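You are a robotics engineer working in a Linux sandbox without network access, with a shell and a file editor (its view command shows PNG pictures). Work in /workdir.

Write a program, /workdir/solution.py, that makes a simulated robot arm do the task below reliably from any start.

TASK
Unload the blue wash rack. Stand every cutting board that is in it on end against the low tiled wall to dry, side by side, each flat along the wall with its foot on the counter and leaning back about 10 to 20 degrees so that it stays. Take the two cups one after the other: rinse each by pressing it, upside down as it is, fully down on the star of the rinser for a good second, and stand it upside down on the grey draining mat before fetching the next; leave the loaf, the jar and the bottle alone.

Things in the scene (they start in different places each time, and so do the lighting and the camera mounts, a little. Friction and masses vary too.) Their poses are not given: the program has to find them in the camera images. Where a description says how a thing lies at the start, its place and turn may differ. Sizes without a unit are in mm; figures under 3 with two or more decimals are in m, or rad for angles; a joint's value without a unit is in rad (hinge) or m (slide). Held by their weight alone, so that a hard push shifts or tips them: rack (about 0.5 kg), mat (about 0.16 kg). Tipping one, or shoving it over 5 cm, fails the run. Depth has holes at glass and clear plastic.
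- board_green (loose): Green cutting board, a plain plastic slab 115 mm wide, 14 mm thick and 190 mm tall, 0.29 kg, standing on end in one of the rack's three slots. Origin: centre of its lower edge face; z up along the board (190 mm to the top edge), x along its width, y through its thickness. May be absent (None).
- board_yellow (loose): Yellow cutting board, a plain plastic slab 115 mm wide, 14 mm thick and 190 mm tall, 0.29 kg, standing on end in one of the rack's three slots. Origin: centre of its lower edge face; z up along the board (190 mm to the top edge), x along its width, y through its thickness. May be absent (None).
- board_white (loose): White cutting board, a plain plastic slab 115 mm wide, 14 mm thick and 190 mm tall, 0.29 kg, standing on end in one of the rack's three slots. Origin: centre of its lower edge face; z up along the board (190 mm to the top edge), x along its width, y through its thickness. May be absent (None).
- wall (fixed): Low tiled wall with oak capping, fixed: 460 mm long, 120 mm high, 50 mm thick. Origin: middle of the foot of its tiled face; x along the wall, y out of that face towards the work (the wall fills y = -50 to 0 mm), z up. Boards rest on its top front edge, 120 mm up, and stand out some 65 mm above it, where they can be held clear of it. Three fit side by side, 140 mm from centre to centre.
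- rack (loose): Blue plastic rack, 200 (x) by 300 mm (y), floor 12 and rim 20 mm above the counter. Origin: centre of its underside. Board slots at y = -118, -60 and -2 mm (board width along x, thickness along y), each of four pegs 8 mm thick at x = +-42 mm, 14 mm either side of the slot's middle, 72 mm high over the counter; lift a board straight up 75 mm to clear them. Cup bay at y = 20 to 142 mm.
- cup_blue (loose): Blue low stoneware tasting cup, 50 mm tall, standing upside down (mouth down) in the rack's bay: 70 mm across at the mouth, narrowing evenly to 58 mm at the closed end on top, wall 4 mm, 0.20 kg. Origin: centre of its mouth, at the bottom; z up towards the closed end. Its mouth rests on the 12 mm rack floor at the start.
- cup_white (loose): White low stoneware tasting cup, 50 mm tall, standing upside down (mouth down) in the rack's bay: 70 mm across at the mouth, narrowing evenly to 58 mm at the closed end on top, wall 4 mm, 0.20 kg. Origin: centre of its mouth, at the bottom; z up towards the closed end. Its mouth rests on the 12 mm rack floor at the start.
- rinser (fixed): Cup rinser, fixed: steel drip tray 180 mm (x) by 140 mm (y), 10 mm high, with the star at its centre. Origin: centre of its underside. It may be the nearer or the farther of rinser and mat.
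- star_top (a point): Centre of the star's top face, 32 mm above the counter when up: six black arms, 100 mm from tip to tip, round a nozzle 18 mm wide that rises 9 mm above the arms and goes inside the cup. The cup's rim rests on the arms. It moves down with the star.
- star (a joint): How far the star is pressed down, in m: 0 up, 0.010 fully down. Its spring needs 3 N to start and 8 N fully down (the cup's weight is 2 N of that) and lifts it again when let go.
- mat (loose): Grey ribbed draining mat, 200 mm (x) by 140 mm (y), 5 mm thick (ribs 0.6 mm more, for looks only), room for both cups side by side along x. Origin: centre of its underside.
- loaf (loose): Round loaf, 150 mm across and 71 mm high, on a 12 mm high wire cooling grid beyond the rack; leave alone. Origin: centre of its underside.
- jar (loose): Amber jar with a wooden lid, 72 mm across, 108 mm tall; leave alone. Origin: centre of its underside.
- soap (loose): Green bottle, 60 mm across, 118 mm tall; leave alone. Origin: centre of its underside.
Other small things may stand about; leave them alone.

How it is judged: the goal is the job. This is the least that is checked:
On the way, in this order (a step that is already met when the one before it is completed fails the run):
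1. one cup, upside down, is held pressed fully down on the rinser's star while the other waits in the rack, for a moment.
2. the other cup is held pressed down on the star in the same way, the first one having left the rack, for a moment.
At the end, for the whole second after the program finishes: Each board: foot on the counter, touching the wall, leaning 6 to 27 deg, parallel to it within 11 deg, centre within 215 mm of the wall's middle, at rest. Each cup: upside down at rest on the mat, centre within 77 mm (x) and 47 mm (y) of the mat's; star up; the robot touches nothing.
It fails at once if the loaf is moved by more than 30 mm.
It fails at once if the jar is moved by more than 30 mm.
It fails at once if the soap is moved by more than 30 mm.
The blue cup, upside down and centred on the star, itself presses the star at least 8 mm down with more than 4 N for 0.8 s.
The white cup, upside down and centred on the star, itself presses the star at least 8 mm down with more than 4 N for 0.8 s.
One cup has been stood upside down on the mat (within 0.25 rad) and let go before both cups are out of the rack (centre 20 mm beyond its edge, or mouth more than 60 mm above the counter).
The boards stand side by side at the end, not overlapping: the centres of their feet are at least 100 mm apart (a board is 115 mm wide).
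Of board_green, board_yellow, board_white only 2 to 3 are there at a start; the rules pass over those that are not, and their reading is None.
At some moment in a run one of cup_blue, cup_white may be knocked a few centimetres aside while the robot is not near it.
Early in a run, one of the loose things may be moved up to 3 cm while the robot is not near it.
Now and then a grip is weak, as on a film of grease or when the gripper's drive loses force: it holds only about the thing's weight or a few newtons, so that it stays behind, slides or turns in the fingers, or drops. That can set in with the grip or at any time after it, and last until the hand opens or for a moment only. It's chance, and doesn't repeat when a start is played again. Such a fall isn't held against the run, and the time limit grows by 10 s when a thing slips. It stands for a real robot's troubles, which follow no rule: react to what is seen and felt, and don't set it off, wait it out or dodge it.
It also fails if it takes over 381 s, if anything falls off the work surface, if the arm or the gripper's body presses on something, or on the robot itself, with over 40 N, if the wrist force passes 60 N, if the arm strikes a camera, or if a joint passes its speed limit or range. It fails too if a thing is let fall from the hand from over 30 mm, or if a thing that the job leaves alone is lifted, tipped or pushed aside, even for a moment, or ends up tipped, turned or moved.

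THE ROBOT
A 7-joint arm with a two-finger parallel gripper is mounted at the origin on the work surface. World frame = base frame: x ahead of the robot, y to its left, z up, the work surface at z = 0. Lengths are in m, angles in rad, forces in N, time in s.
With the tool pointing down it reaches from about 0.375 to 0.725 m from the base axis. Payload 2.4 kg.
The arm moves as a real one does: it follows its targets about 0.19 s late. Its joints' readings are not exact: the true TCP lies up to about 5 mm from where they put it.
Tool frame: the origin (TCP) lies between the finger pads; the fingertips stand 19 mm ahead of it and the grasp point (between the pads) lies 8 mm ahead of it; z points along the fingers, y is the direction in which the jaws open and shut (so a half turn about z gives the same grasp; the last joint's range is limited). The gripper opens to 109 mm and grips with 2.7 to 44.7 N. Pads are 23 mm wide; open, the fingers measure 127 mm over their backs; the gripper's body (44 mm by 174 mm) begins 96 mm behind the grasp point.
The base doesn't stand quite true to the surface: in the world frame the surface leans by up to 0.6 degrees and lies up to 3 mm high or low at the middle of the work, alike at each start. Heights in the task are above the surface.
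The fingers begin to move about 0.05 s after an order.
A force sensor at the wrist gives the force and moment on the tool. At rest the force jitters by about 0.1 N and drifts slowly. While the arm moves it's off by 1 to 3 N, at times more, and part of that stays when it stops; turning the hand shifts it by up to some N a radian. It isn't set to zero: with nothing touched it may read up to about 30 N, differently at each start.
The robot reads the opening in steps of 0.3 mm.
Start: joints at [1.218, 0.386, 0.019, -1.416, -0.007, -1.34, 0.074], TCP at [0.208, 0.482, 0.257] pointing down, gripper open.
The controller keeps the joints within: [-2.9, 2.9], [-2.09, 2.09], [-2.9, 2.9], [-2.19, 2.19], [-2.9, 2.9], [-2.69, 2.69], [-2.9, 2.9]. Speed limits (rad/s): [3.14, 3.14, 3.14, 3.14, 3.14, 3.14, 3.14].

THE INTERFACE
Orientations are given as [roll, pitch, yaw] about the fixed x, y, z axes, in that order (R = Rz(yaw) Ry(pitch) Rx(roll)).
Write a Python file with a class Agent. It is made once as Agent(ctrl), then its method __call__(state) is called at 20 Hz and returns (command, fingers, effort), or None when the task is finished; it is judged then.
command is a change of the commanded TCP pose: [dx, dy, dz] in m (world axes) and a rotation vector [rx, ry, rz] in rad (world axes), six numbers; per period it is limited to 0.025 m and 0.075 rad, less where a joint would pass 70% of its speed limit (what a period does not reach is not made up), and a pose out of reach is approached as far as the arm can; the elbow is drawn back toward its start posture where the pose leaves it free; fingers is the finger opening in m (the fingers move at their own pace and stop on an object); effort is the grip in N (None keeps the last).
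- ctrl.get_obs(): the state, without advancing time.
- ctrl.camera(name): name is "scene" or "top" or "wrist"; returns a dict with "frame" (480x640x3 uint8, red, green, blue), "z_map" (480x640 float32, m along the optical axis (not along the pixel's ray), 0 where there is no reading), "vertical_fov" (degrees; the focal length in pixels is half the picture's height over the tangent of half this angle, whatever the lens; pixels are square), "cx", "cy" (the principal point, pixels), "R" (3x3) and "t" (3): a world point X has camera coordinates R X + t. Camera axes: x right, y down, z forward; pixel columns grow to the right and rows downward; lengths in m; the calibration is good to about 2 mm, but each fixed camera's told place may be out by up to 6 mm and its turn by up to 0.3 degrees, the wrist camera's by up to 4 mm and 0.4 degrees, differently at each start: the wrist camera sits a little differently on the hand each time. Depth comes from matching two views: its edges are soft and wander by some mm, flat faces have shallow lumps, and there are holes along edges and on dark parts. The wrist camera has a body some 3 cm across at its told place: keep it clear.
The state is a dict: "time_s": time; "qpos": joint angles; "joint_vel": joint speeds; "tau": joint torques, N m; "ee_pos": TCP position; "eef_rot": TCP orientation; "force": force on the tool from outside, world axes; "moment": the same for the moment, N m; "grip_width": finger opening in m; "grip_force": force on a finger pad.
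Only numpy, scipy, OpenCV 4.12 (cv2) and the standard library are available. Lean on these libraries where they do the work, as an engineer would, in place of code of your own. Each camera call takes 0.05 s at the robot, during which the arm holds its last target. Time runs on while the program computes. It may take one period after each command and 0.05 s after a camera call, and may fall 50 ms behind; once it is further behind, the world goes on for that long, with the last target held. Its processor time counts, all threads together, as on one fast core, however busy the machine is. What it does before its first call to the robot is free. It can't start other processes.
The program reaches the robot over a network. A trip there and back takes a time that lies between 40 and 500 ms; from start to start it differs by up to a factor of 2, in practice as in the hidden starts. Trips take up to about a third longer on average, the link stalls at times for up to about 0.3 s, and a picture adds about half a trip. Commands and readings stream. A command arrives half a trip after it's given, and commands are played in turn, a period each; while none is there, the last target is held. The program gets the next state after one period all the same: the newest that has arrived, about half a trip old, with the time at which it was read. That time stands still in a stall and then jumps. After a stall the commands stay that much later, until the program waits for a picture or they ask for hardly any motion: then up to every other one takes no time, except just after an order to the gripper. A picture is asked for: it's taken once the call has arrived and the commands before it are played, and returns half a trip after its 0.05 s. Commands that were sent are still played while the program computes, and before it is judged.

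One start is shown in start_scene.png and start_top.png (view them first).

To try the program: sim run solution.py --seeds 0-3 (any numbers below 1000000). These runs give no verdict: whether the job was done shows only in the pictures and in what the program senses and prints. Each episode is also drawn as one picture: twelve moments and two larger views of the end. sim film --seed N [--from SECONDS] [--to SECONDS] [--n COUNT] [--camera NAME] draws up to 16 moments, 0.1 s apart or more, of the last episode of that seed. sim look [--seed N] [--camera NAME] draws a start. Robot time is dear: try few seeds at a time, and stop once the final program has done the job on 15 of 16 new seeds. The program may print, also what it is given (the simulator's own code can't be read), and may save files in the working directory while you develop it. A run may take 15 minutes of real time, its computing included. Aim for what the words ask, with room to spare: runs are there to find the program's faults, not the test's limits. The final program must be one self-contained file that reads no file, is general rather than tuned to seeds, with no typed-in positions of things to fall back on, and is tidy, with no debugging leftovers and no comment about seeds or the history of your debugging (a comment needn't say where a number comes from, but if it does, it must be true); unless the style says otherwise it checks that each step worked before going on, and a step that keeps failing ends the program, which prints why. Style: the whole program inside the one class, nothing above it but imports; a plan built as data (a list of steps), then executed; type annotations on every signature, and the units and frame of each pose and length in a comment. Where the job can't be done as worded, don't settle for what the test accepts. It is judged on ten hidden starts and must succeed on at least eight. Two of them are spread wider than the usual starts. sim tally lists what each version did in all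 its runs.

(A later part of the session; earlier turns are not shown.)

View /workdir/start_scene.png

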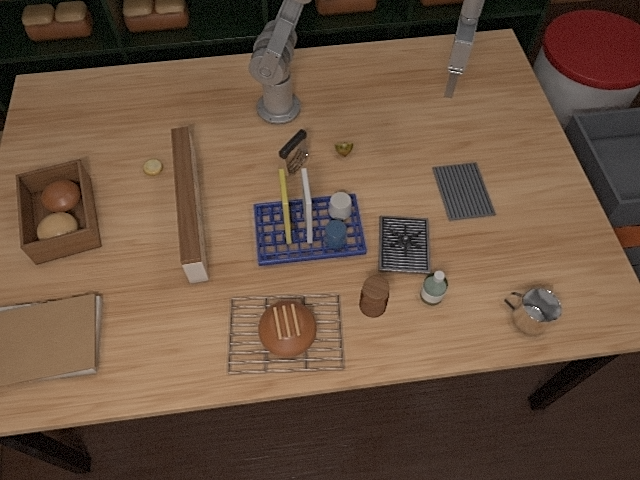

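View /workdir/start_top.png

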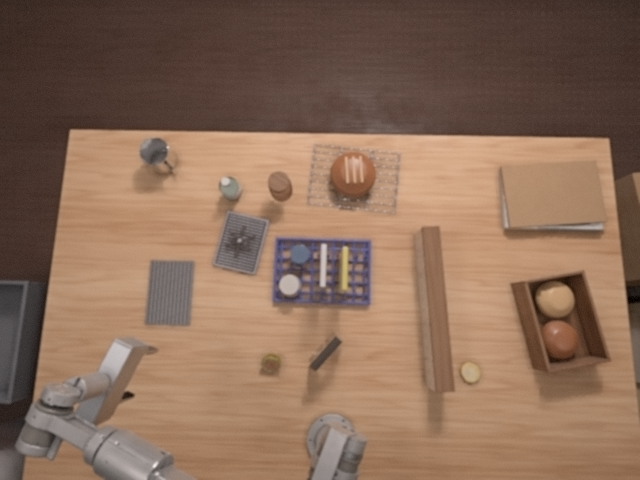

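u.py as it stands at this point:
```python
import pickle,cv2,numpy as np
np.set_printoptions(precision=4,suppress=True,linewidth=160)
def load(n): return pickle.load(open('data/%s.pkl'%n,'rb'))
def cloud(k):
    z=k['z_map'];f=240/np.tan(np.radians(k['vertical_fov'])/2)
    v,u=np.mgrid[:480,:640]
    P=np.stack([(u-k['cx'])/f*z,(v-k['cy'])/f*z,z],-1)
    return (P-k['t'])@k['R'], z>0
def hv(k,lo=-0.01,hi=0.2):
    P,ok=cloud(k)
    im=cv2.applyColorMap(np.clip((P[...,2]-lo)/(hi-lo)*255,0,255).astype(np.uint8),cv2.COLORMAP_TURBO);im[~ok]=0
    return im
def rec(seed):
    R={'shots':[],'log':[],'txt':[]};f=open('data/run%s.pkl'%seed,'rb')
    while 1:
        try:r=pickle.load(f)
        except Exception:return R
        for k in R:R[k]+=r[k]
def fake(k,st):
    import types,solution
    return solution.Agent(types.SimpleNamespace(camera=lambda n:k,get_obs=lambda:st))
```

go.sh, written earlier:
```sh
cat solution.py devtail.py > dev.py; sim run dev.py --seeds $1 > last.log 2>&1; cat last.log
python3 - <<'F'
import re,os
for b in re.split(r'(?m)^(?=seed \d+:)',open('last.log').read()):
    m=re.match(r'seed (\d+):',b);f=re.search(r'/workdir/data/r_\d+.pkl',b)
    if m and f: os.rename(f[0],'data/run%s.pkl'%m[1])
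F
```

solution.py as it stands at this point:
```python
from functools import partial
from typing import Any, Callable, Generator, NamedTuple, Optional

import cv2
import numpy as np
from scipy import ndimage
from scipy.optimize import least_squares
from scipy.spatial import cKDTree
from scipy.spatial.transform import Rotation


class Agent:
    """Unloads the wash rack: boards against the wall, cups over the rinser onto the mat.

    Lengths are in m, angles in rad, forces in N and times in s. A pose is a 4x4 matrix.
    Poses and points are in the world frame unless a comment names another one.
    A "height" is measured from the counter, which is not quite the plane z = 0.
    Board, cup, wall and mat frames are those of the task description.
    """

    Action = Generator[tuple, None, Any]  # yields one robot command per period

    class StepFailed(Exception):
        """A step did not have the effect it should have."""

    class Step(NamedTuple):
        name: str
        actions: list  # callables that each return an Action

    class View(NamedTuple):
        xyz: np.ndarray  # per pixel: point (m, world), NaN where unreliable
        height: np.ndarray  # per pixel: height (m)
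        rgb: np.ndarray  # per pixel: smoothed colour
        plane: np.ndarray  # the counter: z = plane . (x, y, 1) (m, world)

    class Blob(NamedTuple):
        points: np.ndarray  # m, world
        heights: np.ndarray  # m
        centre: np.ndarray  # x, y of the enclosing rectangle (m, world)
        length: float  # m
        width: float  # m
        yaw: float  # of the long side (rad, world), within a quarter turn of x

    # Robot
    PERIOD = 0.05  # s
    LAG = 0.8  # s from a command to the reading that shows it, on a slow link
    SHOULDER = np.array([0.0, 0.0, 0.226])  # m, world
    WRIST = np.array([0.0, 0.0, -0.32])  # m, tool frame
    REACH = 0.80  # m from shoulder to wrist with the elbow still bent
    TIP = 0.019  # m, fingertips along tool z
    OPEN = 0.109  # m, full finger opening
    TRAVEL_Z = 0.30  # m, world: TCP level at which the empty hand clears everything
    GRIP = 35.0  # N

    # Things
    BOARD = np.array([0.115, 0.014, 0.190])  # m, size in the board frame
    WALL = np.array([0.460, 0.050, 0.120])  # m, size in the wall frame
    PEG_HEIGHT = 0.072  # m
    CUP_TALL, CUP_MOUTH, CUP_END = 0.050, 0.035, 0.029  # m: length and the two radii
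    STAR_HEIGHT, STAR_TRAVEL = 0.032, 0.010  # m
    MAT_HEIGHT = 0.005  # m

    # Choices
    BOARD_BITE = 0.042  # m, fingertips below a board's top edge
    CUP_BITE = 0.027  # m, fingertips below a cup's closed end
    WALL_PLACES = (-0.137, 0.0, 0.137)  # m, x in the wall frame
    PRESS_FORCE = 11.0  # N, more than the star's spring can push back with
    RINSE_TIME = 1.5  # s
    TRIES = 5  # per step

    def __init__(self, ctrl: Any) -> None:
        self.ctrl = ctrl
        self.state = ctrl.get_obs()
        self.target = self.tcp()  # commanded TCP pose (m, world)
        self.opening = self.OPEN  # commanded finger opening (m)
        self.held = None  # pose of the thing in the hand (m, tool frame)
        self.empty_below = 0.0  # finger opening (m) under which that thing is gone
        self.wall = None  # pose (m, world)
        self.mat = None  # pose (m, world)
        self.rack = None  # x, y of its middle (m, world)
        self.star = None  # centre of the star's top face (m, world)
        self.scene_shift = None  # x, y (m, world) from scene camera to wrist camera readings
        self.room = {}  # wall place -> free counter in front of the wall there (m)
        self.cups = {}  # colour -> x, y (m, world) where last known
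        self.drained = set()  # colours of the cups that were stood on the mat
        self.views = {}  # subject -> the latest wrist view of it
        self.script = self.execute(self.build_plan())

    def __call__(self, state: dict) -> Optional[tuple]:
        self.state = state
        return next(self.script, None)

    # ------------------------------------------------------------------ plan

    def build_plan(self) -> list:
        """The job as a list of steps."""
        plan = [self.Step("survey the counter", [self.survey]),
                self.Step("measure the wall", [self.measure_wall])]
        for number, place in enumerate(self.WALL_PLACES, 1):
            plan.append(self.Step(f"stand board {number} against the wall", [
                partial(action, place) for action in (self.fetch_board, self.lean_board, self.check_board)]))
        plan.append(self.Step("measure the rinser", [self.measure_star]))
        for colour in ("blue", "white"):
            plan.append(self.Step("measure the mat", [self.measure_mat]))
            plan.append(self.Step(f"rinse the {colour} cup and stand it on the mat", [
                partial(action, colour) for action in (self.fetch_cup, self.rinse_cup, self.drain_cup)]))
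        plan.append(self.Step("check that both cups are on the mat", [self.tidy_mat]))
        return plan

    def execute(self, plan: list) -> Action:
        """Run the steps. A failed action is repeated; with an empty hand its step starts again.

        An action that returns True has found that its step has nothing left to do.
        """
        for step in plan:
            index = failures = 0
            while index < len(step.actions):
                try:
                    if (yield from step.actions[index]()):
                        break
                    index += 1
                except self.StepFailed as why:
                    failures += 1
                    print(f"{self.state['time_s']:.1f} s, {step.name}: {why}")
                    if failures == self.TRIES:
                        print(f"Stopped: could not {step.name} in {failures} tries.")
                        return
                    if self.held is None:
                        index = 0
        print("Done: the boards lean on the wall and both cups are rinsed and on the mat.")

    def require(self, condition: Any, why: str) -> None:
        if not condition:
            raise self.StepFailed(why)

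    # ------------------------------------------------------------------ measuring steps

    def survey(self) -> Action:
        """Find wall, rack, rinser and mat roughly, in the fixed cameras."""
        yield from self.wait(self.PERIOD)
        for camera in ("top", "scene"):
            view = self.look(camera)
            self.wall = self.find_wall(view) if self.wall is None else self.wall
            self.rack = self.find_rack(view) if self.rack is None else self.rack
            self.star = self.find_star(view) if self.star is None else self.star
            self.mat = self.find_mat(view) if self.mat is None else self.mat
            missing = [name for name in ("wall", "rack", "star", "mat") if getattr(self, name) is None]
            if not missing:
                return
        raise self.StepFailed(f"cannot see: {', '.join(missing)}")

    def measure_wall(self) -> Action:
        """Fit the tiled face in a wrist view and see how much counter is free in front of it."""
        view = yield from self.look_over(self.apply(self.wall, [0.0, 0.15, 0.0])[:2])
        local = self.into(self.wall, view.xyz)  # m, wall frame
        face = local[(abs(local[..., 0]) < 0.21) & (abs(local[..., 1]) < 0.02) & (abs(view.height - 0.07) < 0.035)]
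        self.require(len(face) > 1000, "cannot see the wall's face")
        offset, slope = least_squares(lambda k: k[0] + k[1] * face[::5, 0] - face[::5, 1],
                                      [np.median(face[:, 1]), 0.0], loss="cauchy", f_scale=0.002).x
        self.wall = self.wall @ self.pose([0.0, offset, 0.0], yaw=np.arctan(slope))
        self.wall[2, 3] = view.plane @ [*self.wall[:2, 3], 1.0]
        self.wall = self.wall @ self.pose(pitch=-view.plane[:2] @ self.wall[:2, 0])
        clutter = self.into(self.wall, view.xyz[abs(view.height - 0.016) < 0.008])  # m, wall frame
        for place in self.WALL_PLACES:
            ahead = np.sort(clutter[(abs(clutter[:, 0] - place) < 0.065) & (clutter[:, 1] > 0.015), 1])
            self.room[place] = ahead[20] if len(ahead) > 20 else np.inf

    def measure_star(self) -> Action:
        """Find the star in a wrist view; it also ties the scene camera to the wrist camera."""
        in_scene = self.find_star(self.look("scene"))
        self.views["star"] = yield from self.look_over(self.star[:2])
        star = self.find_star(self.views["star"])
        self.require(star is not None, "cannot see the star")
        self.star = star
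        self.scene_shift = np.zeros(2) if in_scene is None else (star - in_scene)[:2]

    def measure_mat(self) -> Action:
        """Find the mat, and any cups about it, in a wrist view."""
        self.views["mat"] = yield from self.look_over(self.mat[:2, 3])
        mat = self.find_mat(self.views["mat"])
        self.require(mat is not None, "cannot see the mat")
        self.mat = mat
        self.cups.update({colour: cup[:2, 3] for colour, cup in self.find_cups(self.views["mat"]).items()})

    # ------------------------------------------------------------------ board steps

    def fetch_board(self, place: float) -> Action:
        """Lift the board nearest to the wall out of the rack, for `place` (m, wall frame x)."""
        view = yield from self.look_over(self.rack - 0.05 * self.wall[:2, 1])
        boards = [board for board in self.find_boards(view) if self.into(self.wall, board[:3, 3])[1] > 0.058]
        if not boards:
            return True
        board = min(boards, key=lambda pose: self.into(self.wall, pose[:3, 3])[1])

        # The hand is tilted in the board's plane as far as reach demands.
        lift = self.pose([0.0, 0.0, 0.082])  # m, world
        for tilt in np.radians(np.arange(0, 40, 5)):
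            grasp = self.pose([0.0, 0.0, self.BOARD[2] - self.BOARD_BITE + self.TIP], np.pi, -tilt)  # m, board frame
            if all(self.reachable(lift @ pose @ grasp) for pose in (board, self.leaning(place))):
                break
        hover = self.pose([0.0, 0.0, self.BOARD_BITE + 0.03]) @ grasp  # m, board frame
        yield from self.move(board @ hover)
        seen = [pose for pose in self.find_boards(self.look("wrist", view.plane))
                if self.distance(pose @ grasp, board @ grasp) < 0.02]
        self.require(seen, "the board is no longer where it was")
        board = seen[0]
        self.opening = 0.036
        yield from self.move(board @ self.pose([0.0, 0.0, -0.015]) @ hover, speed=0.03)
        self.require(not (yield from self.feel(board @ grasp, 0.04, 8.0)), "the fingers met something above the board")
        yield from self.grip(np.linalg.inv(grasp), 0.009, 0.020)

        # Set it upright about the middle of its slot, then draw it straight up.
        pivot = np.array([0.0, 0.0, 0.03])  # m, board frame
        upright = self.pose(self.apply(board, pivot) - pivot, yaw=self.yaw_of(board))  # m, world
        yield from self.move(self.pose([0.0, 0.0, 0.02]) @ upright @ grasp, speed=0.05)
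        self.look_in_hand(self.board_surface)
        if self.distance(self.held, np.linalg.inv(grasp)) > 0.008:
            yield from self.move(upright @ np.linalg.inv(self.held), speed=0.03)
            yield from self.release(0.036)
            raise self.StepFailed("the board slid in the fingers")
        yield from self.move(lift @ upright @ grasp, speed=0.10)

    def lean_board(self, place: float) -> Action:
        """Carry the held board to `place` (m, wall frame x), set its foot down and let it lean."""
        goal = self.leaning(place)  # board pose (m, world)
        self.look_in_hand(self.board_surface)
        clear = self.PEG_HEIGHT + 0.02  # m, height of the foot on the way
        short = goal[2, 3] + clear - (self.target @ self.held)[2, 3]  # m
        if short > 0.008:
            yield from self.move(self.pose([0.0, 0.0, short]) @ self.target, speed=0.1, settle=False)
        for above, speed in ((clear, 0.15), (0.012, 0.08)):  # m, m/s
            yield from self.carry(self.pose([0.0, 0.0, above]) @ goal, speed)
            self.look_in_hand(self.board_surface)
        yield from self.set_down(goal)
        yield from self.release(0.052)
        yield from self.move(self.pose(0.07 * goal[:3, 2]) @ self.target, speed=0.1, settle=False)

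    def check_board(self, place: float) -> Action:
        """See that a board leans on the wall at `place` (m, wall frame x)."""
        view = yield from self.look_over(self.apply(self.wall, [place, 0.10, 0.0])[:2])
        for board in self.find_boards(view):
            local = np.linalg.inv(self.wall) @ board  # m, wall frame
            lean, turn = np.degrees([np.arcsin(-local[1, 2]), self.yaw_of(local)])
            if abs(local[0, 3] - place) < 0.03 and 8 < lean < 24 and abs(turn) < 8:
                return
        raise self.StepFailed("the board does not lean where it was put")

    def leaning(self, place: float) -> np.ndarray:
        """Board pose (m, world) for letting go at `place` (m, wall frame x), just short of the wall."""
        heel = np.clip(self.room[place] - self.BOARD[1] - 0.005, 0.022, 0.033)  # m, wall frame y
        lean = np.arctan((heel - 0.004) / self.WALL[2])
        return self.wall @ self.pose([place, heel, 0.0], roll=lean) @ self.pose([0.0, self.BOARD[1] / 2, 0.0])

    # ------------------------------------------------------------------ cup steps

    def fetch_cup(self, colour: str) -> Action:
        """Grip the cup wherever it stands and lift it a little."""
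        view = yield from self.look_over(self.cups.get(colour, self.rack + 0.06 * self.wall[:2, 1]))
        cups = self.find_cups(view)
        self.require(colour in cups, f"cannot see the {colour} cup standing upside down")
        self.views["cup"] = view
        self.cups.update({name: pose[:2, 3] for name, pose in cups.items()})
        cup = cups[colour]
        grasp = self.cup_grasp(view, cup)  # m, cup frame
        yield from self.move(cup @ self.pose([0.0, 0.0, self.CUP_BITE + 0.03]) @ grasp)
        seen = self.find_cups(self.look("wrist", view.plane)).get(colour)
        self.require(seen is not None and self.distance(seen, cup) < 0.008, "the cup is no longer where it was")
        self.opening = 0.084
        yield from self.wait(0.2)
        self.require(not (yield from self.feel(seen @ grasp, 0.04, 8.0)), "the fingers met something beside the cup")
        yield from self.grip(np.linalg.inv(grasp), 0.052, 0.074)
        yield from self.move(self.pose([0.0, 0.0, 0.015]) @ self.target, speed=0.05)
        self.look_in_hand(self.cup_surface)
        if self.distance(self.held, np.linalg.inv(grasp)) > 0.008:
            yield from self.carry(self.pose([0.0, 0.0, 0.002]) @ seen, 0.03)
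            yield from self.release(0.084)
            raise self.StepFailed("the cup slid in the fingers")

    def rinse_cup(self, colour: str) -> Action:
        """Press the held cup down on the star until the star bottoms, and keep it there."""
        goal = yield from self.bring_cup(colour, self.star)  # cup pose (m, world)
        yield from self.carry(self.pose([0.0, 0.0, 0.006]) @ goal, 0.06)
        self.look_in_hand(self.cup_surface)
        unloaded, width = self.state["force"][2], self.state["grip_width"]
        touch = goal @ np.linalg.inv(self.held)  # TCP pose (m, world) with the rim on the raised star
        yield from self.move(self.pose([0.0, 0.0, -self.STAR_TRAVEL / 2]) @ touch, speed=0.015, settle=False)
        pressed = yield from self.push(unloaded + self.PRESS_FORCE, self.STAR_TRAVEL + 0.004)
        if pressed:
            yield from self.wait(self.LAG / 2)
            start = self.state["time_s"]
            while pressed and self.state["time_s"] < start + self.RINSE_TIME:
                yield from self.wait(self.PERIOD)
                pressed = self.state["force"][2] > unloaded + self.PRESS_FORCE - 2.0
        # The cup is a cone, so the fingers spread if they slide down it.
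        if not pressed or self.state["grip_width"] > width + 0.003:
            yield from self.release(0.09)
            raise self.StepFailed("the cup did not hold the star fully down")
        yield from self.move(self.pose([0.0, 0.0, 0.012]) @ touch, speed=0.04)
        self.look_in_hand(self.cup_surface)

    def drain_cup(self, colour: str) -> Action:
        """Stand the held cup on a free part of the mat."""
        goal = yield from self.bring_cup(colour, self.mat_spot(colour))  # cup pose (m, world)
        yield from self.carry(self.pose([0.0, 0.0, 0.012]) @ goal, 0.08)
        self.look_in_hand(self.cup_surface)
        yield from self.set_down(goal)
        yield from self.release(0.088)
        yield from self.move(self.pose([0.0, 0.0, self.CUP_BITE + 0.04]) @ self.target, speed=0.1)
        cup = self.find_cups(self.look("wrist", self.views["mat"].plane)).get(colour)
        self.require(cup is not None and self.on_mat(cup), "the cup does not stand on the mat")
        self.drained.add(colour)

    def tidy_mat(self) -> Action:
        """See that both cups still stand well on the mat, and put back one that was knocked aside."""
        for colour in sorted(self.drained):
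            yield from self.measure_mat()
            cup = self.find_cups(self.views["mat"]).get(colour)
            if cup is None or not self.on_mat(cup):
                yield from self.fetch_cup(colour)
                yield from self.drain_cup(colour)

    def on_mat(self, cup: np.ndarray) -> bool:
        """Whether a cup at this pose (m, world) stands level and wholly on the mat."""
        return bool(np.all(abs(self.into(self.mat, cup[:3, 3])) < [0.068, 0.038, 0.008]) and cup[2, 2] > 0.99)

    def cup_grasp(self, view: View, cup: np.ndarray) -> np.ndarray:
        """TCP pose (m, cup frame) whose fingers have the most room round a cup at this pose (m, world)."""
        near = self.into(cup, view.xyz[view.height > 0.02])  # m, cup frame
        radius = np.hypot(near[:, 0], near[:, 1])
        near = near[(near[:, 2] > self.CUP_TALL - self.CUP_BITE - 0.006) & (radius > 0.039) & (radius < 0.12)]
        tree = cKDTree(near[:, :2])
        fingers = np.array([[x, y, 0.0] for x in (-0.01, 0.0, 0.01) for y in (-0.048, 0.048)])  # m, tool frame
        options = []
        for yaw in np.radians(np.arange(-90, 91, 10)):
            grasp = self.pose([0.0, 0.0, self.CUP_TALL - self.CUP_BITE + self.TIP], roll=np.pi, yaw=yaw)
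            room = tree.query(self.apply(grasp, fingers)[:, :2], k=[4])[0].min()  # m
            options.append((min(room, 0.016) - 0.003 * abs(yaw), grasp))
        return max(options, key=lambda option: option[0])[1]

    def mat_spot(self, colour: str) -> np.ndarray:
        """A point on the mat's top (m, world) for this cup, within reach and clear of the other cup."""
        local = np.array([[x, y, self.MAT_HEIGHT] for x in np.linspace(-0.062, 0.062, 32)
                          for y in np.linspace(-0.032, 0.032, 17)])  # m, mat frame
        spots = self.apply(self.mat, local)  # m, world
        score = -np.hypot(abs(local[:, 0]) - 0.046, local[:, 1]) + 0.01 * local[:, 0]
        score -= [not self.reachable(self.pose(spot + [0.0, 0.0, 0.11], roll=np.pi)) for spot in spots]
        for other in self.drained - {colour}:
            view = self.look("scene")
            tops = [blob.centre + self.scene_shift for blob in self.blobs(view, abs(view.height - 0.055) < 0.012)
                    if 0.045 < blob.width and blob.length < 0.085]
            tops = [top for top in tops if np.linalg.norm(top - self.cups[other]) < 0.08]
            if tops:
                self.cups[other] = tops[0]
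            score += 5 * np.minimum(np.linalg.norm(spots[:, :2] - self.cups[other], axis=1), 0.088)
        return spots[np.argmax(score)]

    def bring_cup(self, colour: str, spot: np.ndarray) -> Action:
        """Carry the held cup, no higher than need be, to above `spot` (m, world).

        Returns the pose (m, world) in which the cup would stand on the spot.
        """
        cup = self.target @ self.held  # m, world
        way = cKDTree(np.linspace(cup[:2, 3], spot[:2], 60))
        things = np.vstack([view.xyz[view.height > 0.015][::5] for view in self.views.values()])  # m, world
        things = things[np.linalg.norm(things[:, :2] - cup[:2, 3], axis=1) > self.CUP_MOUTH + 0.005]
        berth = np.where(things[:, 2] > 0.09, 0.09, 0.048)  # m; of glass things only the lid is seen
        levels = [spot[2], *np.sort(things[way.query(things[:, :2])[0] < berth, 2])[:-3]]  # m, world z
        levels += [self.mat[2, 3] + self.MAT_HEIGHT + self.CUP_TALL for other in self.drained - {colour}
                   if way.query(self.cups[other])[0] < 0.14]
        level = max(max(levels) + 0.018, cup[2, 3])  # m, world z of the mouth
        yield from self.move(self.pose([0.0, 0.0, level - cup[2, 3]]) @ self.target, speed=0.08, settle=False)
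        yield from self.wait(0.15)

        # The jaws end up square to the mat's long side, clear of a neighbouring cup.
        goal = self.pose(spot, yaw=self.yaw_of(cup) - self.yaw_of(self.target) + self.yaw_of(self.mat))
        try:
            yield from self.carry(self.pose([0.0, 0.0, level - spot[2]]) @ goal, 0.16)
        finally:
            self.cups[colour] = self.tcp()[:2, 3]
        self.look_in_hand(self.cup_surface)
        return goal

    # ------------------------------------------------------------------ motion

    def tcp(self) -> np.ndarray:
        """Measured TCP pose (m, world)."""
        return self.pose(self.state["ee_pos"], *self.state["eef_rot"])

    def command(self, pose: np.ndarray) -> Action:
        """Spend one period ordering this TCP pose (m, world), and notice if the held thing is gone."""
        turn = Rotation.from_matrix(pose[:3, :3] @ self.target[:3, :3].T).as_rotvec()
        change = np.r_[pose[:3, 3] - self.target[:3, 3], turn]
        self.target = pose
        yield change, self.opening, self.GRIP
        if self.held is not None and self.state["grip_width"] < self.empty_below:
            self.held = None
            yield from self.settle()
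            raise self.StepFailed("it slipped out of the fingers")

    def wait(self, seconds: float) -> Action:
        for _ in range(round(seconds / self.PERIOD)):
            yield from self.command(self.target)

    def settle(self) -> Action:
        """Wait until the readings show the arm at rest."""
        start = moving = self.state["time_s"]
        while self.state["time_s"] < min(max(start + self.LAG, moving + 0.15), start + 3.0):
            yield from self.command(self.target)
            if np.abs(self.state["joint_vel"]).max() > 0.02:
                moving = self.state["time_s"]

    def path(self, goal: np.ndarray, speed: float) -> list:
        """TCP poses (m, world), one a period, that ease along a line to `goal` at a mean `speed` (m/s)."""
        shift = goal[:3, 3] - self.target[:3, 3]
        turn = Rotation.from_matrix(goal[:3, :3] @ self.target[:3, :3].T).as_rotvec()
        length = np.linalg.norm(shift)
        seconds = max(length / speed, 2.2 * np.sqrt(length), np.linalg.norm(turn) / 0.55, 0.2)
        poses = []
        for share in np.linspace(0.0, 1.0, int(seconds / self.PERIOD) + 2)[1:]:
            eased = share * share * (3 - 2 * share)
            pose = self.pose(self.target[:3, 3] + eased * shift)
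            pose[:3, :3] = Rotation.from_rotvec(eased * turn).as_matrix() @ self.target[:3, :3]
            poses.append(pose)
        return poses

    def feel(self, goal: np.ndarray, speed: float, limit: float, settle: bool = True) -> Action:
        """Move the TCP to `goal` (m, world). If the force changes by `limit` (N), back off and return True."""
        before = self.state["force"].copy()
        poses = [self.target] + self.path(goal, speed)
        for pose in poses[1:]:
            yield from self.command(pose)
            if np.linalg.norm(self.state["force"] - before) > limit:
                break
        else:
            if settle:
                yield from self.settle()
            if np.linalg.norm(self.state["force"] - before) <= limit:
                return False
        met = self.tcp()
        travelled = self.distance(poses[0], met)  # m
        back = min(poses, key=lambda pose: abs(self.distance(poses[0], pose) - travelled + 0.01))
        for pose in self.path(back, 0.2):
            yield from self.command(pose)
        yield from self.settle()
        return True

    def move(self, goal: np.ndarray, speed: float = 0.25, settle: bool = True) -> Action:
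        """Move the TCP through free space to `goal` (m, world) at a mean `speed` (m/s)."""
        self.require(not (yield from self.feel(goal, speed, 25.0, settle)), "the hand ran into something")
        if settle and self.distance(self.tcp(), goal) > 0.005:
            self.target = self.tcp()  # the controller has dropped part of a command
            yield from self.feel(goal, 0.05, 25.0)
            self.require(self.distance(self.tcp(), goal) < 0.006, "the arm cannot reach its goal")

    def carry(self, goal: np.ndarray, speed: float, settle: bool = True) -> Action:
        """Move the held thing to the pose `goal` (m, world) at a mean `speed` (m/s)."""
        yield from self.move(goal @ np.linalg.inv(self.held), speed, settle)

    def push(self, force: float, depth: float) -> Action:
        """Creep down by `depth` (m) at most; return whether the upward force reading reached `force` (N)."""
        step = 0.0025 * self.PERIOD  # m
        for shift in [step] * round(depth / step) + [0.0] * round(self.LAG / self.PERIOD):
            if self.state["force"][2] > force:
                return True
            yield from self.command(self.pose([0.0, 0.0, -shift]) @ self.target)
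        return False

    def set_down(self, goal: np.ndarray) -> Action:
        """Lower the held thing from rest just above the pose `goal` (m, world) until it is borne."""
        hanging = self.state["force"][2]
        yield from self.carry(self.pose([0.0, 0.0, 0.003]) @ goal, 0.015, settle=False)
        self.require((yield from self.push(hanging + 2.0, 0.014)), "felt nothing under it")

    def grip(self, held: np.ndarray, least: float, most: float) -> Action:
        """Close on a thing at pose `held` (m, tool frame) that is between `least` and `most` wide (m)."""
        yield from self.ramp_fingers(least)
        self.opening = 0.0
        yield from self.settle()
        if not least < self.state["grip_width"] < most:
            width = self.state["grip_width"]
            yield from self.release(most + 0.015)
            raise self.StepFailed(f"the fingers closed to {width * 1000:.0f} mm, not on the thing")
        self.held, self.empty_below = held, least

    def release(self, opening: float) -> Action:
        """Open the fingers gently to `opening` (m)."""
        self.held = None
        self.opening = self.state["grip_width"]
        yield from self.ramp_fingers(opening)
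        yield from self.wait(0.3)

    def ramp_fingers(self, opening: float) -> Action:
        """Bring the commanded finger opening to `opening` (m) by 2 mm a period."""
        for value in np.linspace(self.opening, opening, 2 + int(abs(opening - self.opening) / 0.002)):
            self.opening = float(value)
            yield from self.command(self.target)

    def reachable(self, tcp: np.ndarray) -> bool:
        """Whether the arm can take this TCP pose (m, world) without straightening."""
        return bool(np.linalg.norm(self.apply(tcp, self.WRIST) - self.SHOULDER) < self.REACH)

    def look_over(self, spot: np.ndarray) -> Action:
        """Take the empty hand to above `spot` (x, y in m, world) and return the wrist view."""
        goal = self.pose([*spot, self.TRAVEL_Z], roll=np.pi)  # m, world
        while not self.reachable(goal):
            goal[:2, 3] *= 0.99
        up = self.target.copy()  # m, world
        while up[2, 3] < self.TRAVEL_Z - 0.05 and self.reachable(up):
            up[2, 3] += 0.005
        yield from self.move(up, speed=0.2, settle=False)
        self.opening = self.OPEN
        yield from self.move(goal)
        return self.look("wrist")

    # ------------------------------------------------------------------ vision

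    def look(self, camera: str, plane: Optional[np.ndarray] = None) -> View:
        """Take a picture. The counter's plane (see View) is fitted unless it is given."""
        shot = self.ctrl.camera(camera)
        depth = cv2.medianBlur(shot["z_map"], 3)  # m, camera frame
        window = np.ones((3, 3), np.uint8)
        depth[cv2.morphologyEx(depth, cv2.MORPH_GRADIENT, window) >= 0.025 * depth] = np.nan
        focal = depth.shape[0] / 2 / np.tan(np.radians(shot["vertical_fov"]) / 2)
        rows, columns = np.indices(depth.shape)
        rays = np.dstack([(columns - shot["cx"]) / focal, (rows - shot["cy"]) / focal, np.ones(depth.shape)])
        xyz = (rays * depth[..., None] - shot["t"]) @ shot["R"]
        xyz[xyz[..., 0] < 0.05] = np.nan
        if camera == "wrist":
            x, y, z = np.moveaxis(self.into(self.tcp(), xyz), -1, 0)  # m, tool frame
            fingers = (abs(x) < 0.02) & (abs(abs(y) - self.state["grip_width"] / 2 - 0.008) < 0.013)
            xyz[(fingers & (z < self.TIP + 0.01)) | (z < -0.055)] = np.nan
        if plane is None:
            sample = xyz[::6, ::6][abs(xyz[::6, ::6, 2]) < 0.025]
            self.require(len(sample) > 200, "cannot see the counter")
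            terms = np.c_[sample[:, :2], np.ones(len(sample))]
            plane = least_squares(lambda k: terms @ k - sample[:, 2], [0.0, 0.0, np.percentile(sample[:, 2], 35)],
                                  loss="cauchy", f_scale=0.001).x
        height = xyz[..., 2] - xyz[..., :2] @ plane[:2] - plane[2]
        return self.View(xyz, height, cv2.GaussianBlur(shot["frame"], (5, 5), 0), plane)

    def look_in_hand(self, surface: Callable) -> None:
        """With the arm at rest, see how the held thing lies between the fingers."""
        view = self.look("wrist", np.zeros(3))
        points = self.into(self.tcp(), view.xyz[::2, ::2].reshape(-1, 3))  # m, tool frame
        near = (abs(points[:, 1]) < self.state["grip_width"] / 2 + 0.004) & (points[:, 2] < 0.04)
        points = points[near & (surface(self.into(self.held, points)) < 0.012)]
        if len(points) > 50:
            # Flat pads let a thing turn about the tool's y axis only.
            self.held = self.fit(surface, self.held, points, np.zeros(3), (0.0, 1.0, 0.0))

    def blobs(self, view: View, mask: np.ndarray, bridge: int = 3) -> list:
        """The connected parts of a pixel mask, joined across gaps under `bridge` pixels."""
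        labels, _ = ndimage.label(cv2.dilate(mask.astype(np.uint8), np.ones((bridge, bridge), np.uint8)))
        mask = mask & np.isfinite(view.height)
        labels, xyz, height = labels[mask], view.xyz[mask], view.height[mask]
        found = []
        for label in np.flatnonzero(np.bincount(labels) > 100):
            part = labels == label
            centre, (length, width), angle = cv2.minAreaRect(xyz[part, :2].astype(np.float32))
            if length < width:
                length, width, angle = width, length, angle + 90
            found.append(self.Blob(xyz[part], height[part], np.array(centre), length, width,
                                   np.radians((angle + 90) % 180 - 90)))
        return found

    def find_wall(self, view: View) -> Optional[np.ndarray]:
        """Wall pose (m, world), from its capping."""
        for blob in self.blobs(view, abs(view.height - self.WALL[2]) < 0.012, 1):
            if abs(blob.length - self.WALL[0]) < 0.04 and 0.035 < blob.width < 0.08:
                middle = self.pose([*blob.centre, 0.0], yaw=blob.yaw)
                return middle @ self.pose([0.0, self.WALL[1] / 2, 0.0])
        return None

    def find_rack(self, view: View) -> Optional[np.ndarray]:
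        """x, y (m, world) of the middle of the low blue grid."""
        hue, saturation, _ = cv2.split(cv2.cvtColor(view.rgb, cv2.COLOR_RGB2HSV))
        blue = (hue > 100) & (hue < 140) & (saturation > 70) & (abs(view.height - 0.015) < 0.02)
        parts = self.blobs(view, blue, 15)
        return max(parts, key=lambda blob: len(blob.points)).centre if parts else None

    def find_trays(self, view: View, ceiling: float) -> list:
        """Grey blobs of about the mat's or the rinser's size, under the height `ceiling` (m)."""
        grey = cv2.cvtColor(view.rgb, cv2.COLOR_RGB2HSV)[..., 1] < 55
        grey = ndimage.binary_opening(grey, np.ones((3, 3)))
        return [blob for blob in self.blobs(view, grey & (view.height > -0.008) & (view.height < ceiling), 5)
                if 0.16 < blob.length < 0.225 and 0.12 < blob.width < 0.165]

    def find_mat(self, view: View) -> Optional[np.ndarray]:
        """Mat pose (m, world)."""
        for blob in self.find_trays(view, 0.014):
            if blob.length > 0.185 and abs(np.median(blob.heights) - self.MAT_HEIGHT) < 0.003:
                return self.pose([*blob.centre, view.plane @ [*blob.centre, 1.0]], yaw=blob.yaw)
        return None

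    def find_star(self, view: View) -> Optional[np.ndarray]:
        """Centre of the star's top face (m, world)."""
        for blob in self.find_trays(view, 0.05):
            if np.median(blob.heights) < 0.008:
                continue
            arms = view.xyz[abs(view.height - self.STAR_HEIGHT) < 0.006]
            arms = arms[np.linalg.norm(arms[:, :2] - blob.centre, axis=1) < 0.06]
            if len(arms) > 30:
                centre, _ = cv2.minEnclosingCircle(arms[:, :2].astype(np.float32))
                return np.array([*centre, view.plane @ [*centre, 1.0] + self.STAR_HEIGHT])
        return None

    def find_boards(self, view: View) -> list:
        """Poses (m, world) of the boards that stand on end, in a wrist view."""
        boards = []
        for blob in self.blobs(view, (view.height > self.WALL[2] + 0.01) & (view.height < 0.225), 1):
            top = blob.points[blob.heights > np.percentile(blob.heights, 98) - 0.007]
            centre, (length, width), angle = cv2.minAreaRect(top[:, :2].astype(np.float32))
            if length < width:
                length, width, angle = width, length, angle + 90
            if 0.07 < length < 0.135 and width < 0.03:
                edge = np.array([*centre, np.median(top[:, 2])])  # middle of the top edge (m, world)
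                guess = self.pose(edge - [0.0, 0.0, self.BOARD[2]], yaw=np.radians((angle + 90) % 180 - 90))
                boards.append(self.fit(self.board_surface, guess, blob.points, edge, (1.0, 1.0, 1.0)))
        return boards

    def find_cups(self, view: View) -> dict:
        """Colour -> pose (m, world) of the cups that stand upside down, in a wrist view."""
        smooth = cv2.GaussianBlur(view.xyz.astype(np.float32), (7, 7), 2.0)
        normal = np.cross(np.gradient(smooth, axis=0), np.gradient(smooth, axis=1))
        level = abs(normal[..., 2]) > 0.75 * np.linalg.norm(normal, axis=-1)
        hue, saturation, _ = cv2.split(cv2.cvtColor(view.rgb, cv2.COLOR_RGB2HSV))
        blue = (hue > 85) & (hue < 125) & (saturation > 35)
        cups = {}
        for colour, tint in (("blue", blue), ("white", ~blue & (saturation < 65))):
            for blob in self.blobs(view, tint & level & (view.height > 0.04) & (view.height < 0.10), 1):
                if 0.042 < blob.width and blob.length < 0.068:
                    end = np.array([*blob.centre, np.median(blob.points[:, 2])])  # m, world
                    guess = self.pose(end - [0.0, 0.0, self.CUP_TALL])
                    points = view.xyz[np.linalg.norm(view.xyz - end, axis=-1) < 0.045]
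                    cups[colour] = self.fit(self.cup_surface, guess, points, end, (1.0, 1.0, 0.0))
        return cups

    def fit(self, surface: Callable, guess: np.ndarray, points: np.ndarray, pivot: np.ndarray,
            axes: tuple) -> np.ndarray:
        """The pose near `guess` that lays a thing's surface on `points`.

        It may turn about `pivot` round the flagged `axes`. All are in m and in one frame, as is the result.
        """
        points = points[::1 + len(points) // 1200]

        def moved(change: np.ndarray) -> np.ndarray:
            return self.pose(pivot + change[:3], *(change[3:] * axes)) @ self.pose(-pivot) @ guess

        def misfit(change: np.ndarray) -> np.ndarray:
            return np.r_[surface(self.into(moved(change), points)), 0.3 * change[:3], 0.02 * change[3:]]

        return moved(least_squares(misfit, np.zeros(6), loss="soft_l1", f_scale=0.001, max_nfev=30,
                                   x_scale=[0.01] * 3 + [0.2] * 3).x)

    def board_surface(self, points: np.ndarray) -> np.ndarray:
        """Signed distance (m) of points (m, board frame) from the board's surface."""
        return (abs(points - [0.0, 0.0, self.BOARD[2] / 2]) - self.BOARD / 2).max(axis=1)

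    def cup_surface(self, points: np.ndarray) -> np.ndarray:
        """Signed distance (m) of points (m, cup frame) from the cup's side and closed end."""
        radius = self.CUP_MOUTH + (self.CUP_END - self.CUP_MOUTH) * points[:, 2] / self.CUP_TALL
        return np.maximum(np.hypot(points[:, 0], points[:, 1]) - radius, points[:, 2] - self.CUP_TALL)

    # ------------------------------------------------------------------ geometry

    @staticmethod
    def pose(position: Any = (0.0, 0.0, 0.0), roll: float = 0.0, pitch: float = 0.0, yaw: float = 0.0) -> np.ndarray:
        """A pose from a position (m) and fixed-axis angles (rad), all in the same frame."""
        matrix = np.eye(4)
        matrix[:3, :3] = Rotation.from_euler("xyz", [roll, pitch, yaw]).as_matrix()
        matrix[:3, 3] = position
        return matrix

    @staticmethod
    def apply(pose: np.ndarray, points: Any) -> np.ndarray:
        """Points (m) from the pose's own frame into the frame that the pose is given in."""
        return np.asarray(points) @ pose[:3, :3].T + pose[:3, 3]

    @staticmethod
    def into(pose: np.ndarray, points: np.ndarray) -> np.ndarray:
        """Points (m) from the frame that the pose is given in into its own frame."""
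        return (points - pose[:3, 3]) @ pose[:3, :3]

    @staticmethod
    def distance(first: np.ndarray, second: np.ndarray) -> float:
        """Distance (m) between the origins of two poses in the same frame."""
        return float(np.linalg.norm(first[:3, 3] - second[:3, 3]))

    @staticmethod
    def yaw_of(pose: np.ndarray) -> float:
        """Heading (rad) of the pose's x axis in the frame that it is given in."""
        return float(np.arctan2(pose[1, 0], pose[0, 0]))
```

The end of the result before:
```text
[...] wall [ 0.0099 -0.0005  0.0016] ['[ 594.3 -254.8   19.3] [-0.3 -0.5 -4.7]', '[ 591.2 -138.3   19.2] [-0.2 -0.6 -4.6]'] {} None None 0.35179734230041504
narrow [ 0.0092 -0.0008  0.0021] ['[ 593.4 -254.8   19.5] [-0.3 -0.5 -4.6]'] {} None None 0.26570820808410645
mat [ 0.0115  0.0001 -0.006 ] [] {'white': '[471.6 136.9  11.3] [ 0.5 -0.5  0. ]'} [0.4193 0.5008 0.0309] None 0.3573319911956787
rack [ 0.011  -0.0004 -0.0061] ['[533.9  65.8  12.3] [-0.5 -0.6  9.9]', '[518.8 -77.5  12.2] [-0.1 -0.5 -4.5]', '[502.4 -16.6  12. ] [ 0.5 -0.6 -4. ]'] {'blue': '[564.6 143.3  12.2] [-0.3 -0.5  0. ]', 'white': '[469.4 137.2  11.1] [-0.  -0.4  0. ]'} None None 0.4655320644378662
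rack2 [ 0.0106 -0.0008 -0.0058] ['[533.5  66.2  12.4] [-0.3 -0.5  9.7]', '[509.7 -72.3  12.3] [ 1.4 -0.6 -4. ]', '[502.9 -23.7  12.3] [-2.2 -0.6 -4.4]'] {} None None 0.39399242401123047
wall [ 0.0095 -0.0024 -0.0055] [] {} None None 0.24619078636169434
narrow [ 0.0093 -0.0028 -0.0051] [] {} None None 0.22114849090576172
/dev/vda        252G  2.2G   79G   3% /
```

```bash
cd /workdir; python3 - <<'E'
s=open('solution.py').read()
a=s.index('        """x, y (m, world) of the middle of the low blue');b=s.index('    def find_trays')
s=s[:a]+'''        """x, y (m, world) of the rack's middle, roughly: the bluest of the large low things."""
        red, green, blue = cv2.split(view.rgb.astype(np.float32))
        bluish = (blue > 0.95 * red) & (blue > 1.15 * green) & (abs(view.height - 0.02) < 0.02)
        parts = [blob for blob in self.blobs(view, bluish, 21) if blob.length > 0.17]
        return max(parts, key=lambda blob: blob.length * blob.width).centre if parts else None

'''+s[b:]
s=s.replace('''                centre, _ = cv2.minEnclosingCircle(arms[:, :2].astype(np.float32))
                return np.array''','''                centre, radius = cv2.minEnclosingCircle(arms[:, :2].astype(np.float32))
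                if abs(radius - 0.05) < 0.008 and np.linalg.norm(arms[:, :2].mean(axis=0) - centre) < 0.008:
                    return np.array''')
open('solution.py','w').write(s)
from u import *
for i in range(16):
  d=load('s%d'%i);o=[]
  for c in('top','scene','top2','scene2'):
    a=fake(d[c],d['st']);v=a.look(c);o+=[a.find_rack(v),a.find_star(v)]
  print(i,*o[::2],'|',*o[1::2])
E
```

```text
0 [ 0.5916 -0.0957] [ 0.5758 -0.0914] [ 0.5914 -0.0956] [ 0.5757 -0.0912] | None None None None
1 [ 0.5237 -0.0167] [ 0.5283 -0.0233] [ 0.5261 -0.016 ] [ 0.528  -0.0243] | [0.4818 0.2466 0.0274] [0.4768 0.2352 0.0276] None [0.4758 0.2367 0.0276]
2 [ 0.4752 -0.1091] [ 0.4632 -0.1028] [ 0.4753 -0.1089] [ 0.4647 -0.1039] | [0.4323 0.5308 0.0384] [0.424  0.5381 0.0306] [0.4304 0.5278 0.0385] [0.4294 0.5424 0.0306]
3 [ 0.5963 -0.1395] [ 0.5965 -0.1387] [ 0.5971 -0.1396] [ 0.5952 -0.1381] | None [0.534  0.3026 0.0263] None None
4 [0.5083 0.0428] [0.5059 0.0455] [0.5085 0.0426] [0.5061 0.0451] | None None [0.4176 0.5051 0.0257] None
5 [ 0.479  -0.0657] [ 0.4771 -0.0684] [ 0.4792 -0.0656] [ 0.478 -0.069] | None None [0.4783 0.5346 0.0321] None
6 [ 0.5834 -0.1013] [ 0.5873 -0.1004] [ 0.5831 -0.1011] [ 0.5871 -0.1012] | None [0.642  0.1841 0.0356] None [0.6442 0.1811 0.0356]
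7 [0.492  0.0623] [0.4858 0.0675] [0.492  0.0626] [0.4853 0.0684] | [0.4386 0.5207 0.0304] None [0.4394 0.5187 0.0305] None
8 [ 0.6066 -0.101 ] [ 0.6132 -0.102 ] [ 0.6068 -0.1013] [ 0.6132 -0.1011] | [0.5151 0.3792 0.0337] None [0.5184 0.3779 0.0336] [0.5258 0.3724 0.0271]
9 [0.5021 0.0322] [0.4916 0.0353] [0.5022 0.032 ] [0.4911 0.0356] | [0.4261 0.4949 0.0326] None [0.4276 0.495  0.0326] [0.4117 0.4979 0.0333]
10 [ 0.4872 -0.0206] [ 0.4909 -0.0143] [ 0.4865 -0.0206] [ 0.4914 -0.0144] | None [0.6027 0.2589 0.0359] None [0.6039 0.2585 0.0359]
11 [ 0.5844 -0.0542] [ 0.5892 -0.0571] [ 0.585  -0.0535] [ 0.5891 -0.0571] | None None [0.6122 0.2248 0.035 ] None
12 [ 0.4806 -0.0509] [ 0.4847 -0.056 ] [ 0.4809 -0.0511] [ 0.4844 -0.0554] | None [0.4878 0.2238 0.0249] [0.4903 0.2282 0.0318] [0.4913 0.2211 0.025 ]
13 [ 0.5151 -0.0959] [ 0.5098 -0.0976] [ 0.5152 -0.0964] [ 0.5068 -0.0967] | [0.3842 0.2159 0.032 ] [0.3756 0.2188 0.0308] None None
14 [ 0.5454 -0.0739] [ 0.5485 -0.0728] [ 0.5457 -0.0741] [ 0.549  -0.0727] | None None None None
15 [ 0.4957 -0.1429] [ 0.4948 -0.1428] [ 0.4959 -0.1425] [ 0.4946 -0.1427] | None None [0.4028 0.4301 0.0333] None
```

```bash
cd /workdir; python3 - <<'E'
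s=open('solution.py').read()
a=s.index('            if np.median(blob.heights) < 0.008:');b=s.index('    def find_boards')
s=s[:a]+'''            off_centre = np.linalg.norm(view.xyz[..., :2] - blob.centre, axis=-1)  # m
            arms = view.xyz[(off_centre < 0.06) & (view.height > self.STAR_HEIGHT - 0.007)]
            taller = np.count_nonzero((off_centre < 0.07) & (view.height > self.STAR_HEIGHT + 0.02))
            if np.median(blob.heights) > 0.008 and len(arms) > 30 and taller < 5:
                centre = arms[:, :2].mean(axis=0)
                return np.array([*centre, view.plane @ [*centre, 1.0] + self.STAR_HEIGHT])
        return None

'''+s[b:]
s=s.replace("roughly: the bluest of the large low things","roughly: it is the largest low blue thing")
open('solution.py','w').write(s)
from u import *
for i in range(16):
  d=load('s%d'%i);o=[]
  for c in('top','scene','top2','scene2'):
    a=fake(d[c],d['st']);v=a.look(c);o+=[a.find_star(v)]
  print(i,*o)
for n in('e_598','e_504'):
    d=load(n);c='mat';a=fake(d[c],d[c]['st']);print(a.find_star(a.look('wrist')))
E
cat > show.py <<'E'
import sys
from u import *
for s in sys.argv[1:]:
    print('==',s);print('\n'.join(rec(s)['txt']))
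E
time bash go.sh 3-4; python3 show.py 3 4
```

```text
0 [0.5174 0.4233 0.0333] [0.5094 0.4219 0.0406] [0.5193 0.4218 0.0333] [0.5116 0.4206 0.0406]
1 [0.4788 0.2461 0.0274] [0.4842 0.2367 0.0277] [0.4757 0.246  0.0274] [0.4837 0.238  0.0277]
2 [0.4311 0.5289 0.0384] [0.4231 0.533  0.0305] [0.4316 0.5265 0.0385] [0.4247 0.5373 0.0305]
3 [0.5401 0.2981 0.0366] [0.5366 0.3039 0.0263] [0.5401 0.3005 0.0367] [0.5391 0.3042 0.0263]
4 [0.4184 0.5002 0.0256] [0.4125 0.4994 0.0382] [0.4185 0.5    0.0257] [0.4147 0.4973 0.0383]
5 [0.4756 0.5342 0.0321] [0.4737 0.5254 0.0304] [0.4768 0.5324 0.0321] [0.4714 0.523  0.0303]
6 [0.6426 0.1843 0.0328] [0.6456 0.183  0.0356] [0.6433 0.1876 0.0329] [0.6477 0.1823 0.0357]
7 [0.4365 0.5199 0.0304] None [0.4387 0.519  0.0305] None
8 [0.5162 0.3781 0.0337] [0.5263 0.3727 0.027 ] [0.5134 0.3751 0.0336] [0.5252 0.374  0.0271]
9 [0.427  0.4931 0.0326] [0.4172 0.4975 0.0334] [0.4283 0.4939 0.0326] [0.4164 0.4969 0.0333]
10 [0.6047 0.2566 0.032 ] [0.6032 0.2586 0.0359] [0.6039 0.2523 0.032 ] [0.6062 0.2621 0.036 ]
11 [0.6074 0.2219 0.0349] [0.612  0.2187 0.0369] [0.6065 0.2232 0.035 ] [0.6132 0.2137 0.0371]
12 [0.4946 0.2242 0.0318] [0.4934 0.2213 0.025 ] [0.4925 0.2286 0.0319] [0.4937 0.2149 0.0251]
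13 [0.3858 0.2206 0.032 ] [0.3805 0.2182 0.0309] [0.3804 0.2215 0.0319] [0.3845 0.215  0.0307]
14 [0.4996 0.2222 0.0327] [0.4995 0.2144 0.0335] [0.5012 0.2181 0.0327] [0.4995 0.2159 0.0336]
15 [0.4092 0.4287 0.0333] [0.4101 0.428  0.029 ] [0.407  0.4306 0.0333] [0.4085 0.43   0.029 ]
[0.5407 0.3053 0.0384]
[0.4208 0.5011 0.0309]
seed 3: ran (90.17 s, 0.05 s of it while the program computed)
  peaks (forces smoothed over 0.04 s; joint_speed as a share of its limit): {'wrist_N': 6.14, 'joint_speed': 0.26}
  printed:
    /workdir/data/r_5658207761.pkl
    80.2 s, rinse the blue cup and stand it on the mat: cannot see the blue cup standing upside down
    82.2 s, rinse the blue cup and stand it on the mat: cannot see the blue cup standing upside down
    84.1 s, rinse the blue cup and stand it on the mat: cannot see the blue cup standing upside down
    86.2 s, rinse the blue cup and stand it on the mat: cannot see the blue cup standing upside down
    88.0 s, rinse the blue cup and stand it on the mat: cannot see the blue cup standing upside down
    Stopped: could not rinse the blue cup and stand it on the mat in 5 tries.
seed 4: stopped at 120.15 s: the program stopped with an error, or used up its computing time (120.15 s, 0.07 s of it while the program computed)
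  peaks (forces smoothed over 0.04 s; joint_speed as a share of its limit): {'wrist_N': 6.88, 'joint_speed': 0.34}
  printed:
    Traceback (most recent call last):
      File "/workdir/dev.py", line 709, in __call__
        _pk.dump(s.rec,s.fh);s.fh.flush()
        ~~~~~~~~^^^^^^^^^^^^
    OSError: [Errno 27] File too large
    /workdir/data/r_3890832747.pkl
seed 3 drawn, picture: /workdir/pics/film_20_3.png
seed 4 drawn, picture: /workdir/pics/film_20_4.png
2 run
== 3
6.8 wall [ 538.8 -342.     6.9] [-0.  -0.6  0.8] [   inf 0.0859 0.0505]
10.2 boards(wall) ['[ 55.7 203.4  11.8] [-0.2 -0.  -5.5]', '[55.4 87.7 11.8] [ 0.2  0.1 -5.6]']
12.6 boards(wall) ['[55.3 85.9 11.9] [-0.7  0.  -5.2]', '[ 70.4 198.   11.4] [  0.    1.2 -21.6]']
19.7 inhand [ -0.7   1.6 168.1] [-180.    -0.1    0. ] 0.0138 34.8
21.8 inhand [ -0.6   1.6 167.8] [-180.    -0.1    0. ] 0.0138 34.8
24.7 inhand [  0.4   0.2 168.5] [-180.    -0.1    0. ] 0.0138 34.8
27.1 inhand [ -0.8   1.4 168.3] [-180.    -0.2    0. ] 0.0138 34.8
31.1 push True 7.0 4.1 2.8
36.6 boards(wall) ['[-135.6   41.5    1.6] [16.4  0.1 -0.2]']
39.5 boards(wall) ['[ 55.8 203.6  11.7] [-0.4  0.1 -5.2]']
41.5 boards(wall) ['[ 55.9 203.8  11.8] [-0.5 -0.  -5.2]']
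48.6 inhand [ -0.5   1.5 167.2] [-180.   -0.    0.] 0.0138 34.9
50.7 inhand [ -0.7   1.6 167.9] [-180.    -0.1    0. ] 0.0138 34.9
53.6 inhand [ -1.4   3.5 167.9] [-180.   -0.    0.] 0.0138 34.9
56.0 inhand [ -0.7   1.  168.6] [-180.    -0.2    0. ] 0.0138 34.9
60.1 push True 7.0 3.9 2.0
64.4 boards(wall) ['[ 1.1 41.4  1.9] [16.1  0.1 -0.2]']
67.0 boards(wall) ['[ 1.2 41.   1.7] [15.9 -0.  -0. ]']
75.2 cups(mat) {}
80.2 cups(mat) {'white': '[ 188.8 -560.4   14.4] [ 0.1 -0.8 -3.3]'}
82.2 cups(mat) {'white': '[ 189.1 -559.9   14.4] [ 0.1 -0.8 -3.3]'}
84.1 cups(mat) {'white': '[ 189.6 -559.9   14.4] [ 0.1 -0.8 -3.3]'}
86.2 cups(mat) {'white': '[ 189.2 -560.4   14.4] [ 0.2 -0.9 -3.3]'}
88.0 cups(mat) {'white': '[ 189.4 -560.1   14.5] [ 0.2 -1.  -3.3]'}
== 4
6.5 wall [ 599.7 -242.     1.1] [ 0.  -0.6 -3.6] [0.1278 0.1204 0.0939]
9.1 boards(wall) ['[-87.2 303.3  12.1] [-0.1  0.1 13.4]', '[-100.1  162.1   12.1] [ 0.9  0.  -0.7]', '[-110.8  225.3   12.4] [ 2.8 -0.  -0.9]']
10.9 boards(wall) ['[-100.6  158.    12.3] [-0.8  0.1 -0.6]', '[-110.5  217.5   12.2] [-0.2 -0.  -0.6]']
17.9 inhand [ -1.1   1.  167.7] [-180.    -0.1    0. ] 0.0138 34.7
19.8 inhand [ -1.    1.5 167.7] [-180.    -0.1    0. ] 0.0138 34.7
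23.6 inhand [ -1.3   1.5 167.8] [-180.    -0.1    0. ] 0.0138 34.7
25.9 inhand [ -1.2   1.4 168.1] [-180.    -0.1    0. ] 0.0138 34.7
29.5 push True 6.4 3.3 2.5
34.3 boards(wall) ['[-111.6  217.4   11.9] [-0.3 -0.  -0.7]', '[-125.1   39.6    1.8] [15.2  0.2 -0.3]']
37.7 boards(wall) ['[-87.1 302.9  12.1] [-0.2  0.1 13.4]', '[-110.8  224.6   12.3] [ 2.6  0.  -0.5]']
39.7 boards(wall) ['[-85.8 303.6  12.1] [-0.2  0.  13.4]', '[-110.2  217.4   12.1] [-0.4 -0.  -0.6]']
46.4 inhand [ -1.3   0.8 167.5] [-180.    -0.2    0. ] 0.0138 34.8
48.3 inhand [ -0.8   1.4 167.4] [-180.    -0.1    0. ] 0.0138 34.8
52.7 inhand [ -1.2   1.5 167.7] [-180.    -0.2    0. ] 0.0138 34.8
55.0 inhand [ -1.2   1.  168.1] [-180.    -0.2    0. ] 0.0138 34.8
58.4 push True 5.6 2.9 2.1
62.5 boards(wall) ['[11.8 38.4  2.1] [14.7  0.1 -0.3]']
65.6 boards(wall) ['[-86.3 303.   12. ] [-0.2 -0.  13.4]']
69.3 boards(wall) ['[-83.  302.4  12.6] [-0.9  0.  13.1]']
76.3 inhand [-45.1   1.1 161.3] [180.  -15.1  -0. ] 0.0138 34.7
78.3 inhand [-45.3   1.1 161.1] [180.  -15.1  -0. ] 0.0138 34.7
84.3 inhand [-45.5   1.6 161.4] [180.  -15.1  -0. ] 0.0138 34.7
86.5 inhand [-45.7   2.6 161.4] [180.  -15.1  -0. ] 0.0138 34.7
89.8 push True 5.6 2.7 2.0
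94.2 boards(wall) ['[141.5  40.7   2.4] [15.8 -0.  -0.1]']
102.6 cups(mat) {}
105.4 cups(mat) {'blue': '[ -98.8 -143.5   10.9] [ 0.1 -0.6 -2.5]', 'white': '[-193.4 -145.7    9.7] [-0.  -0.7 -2.5]'}
107.7 cups(mat) {'blue': '[ -98.1 -143.1   11.5] [-0.1 -0.6 -2.5]'}
113.4 inhand [-1.   0.2 42.7] [-180.   -0.    0.] 0.063 34.6
117.9 inhand [-1.3  1.3 43.1] [-180.   -0.    0.] 0.063 34.6

real	13m15.888s
user	0m0.171s
sys	0m0.094s
```

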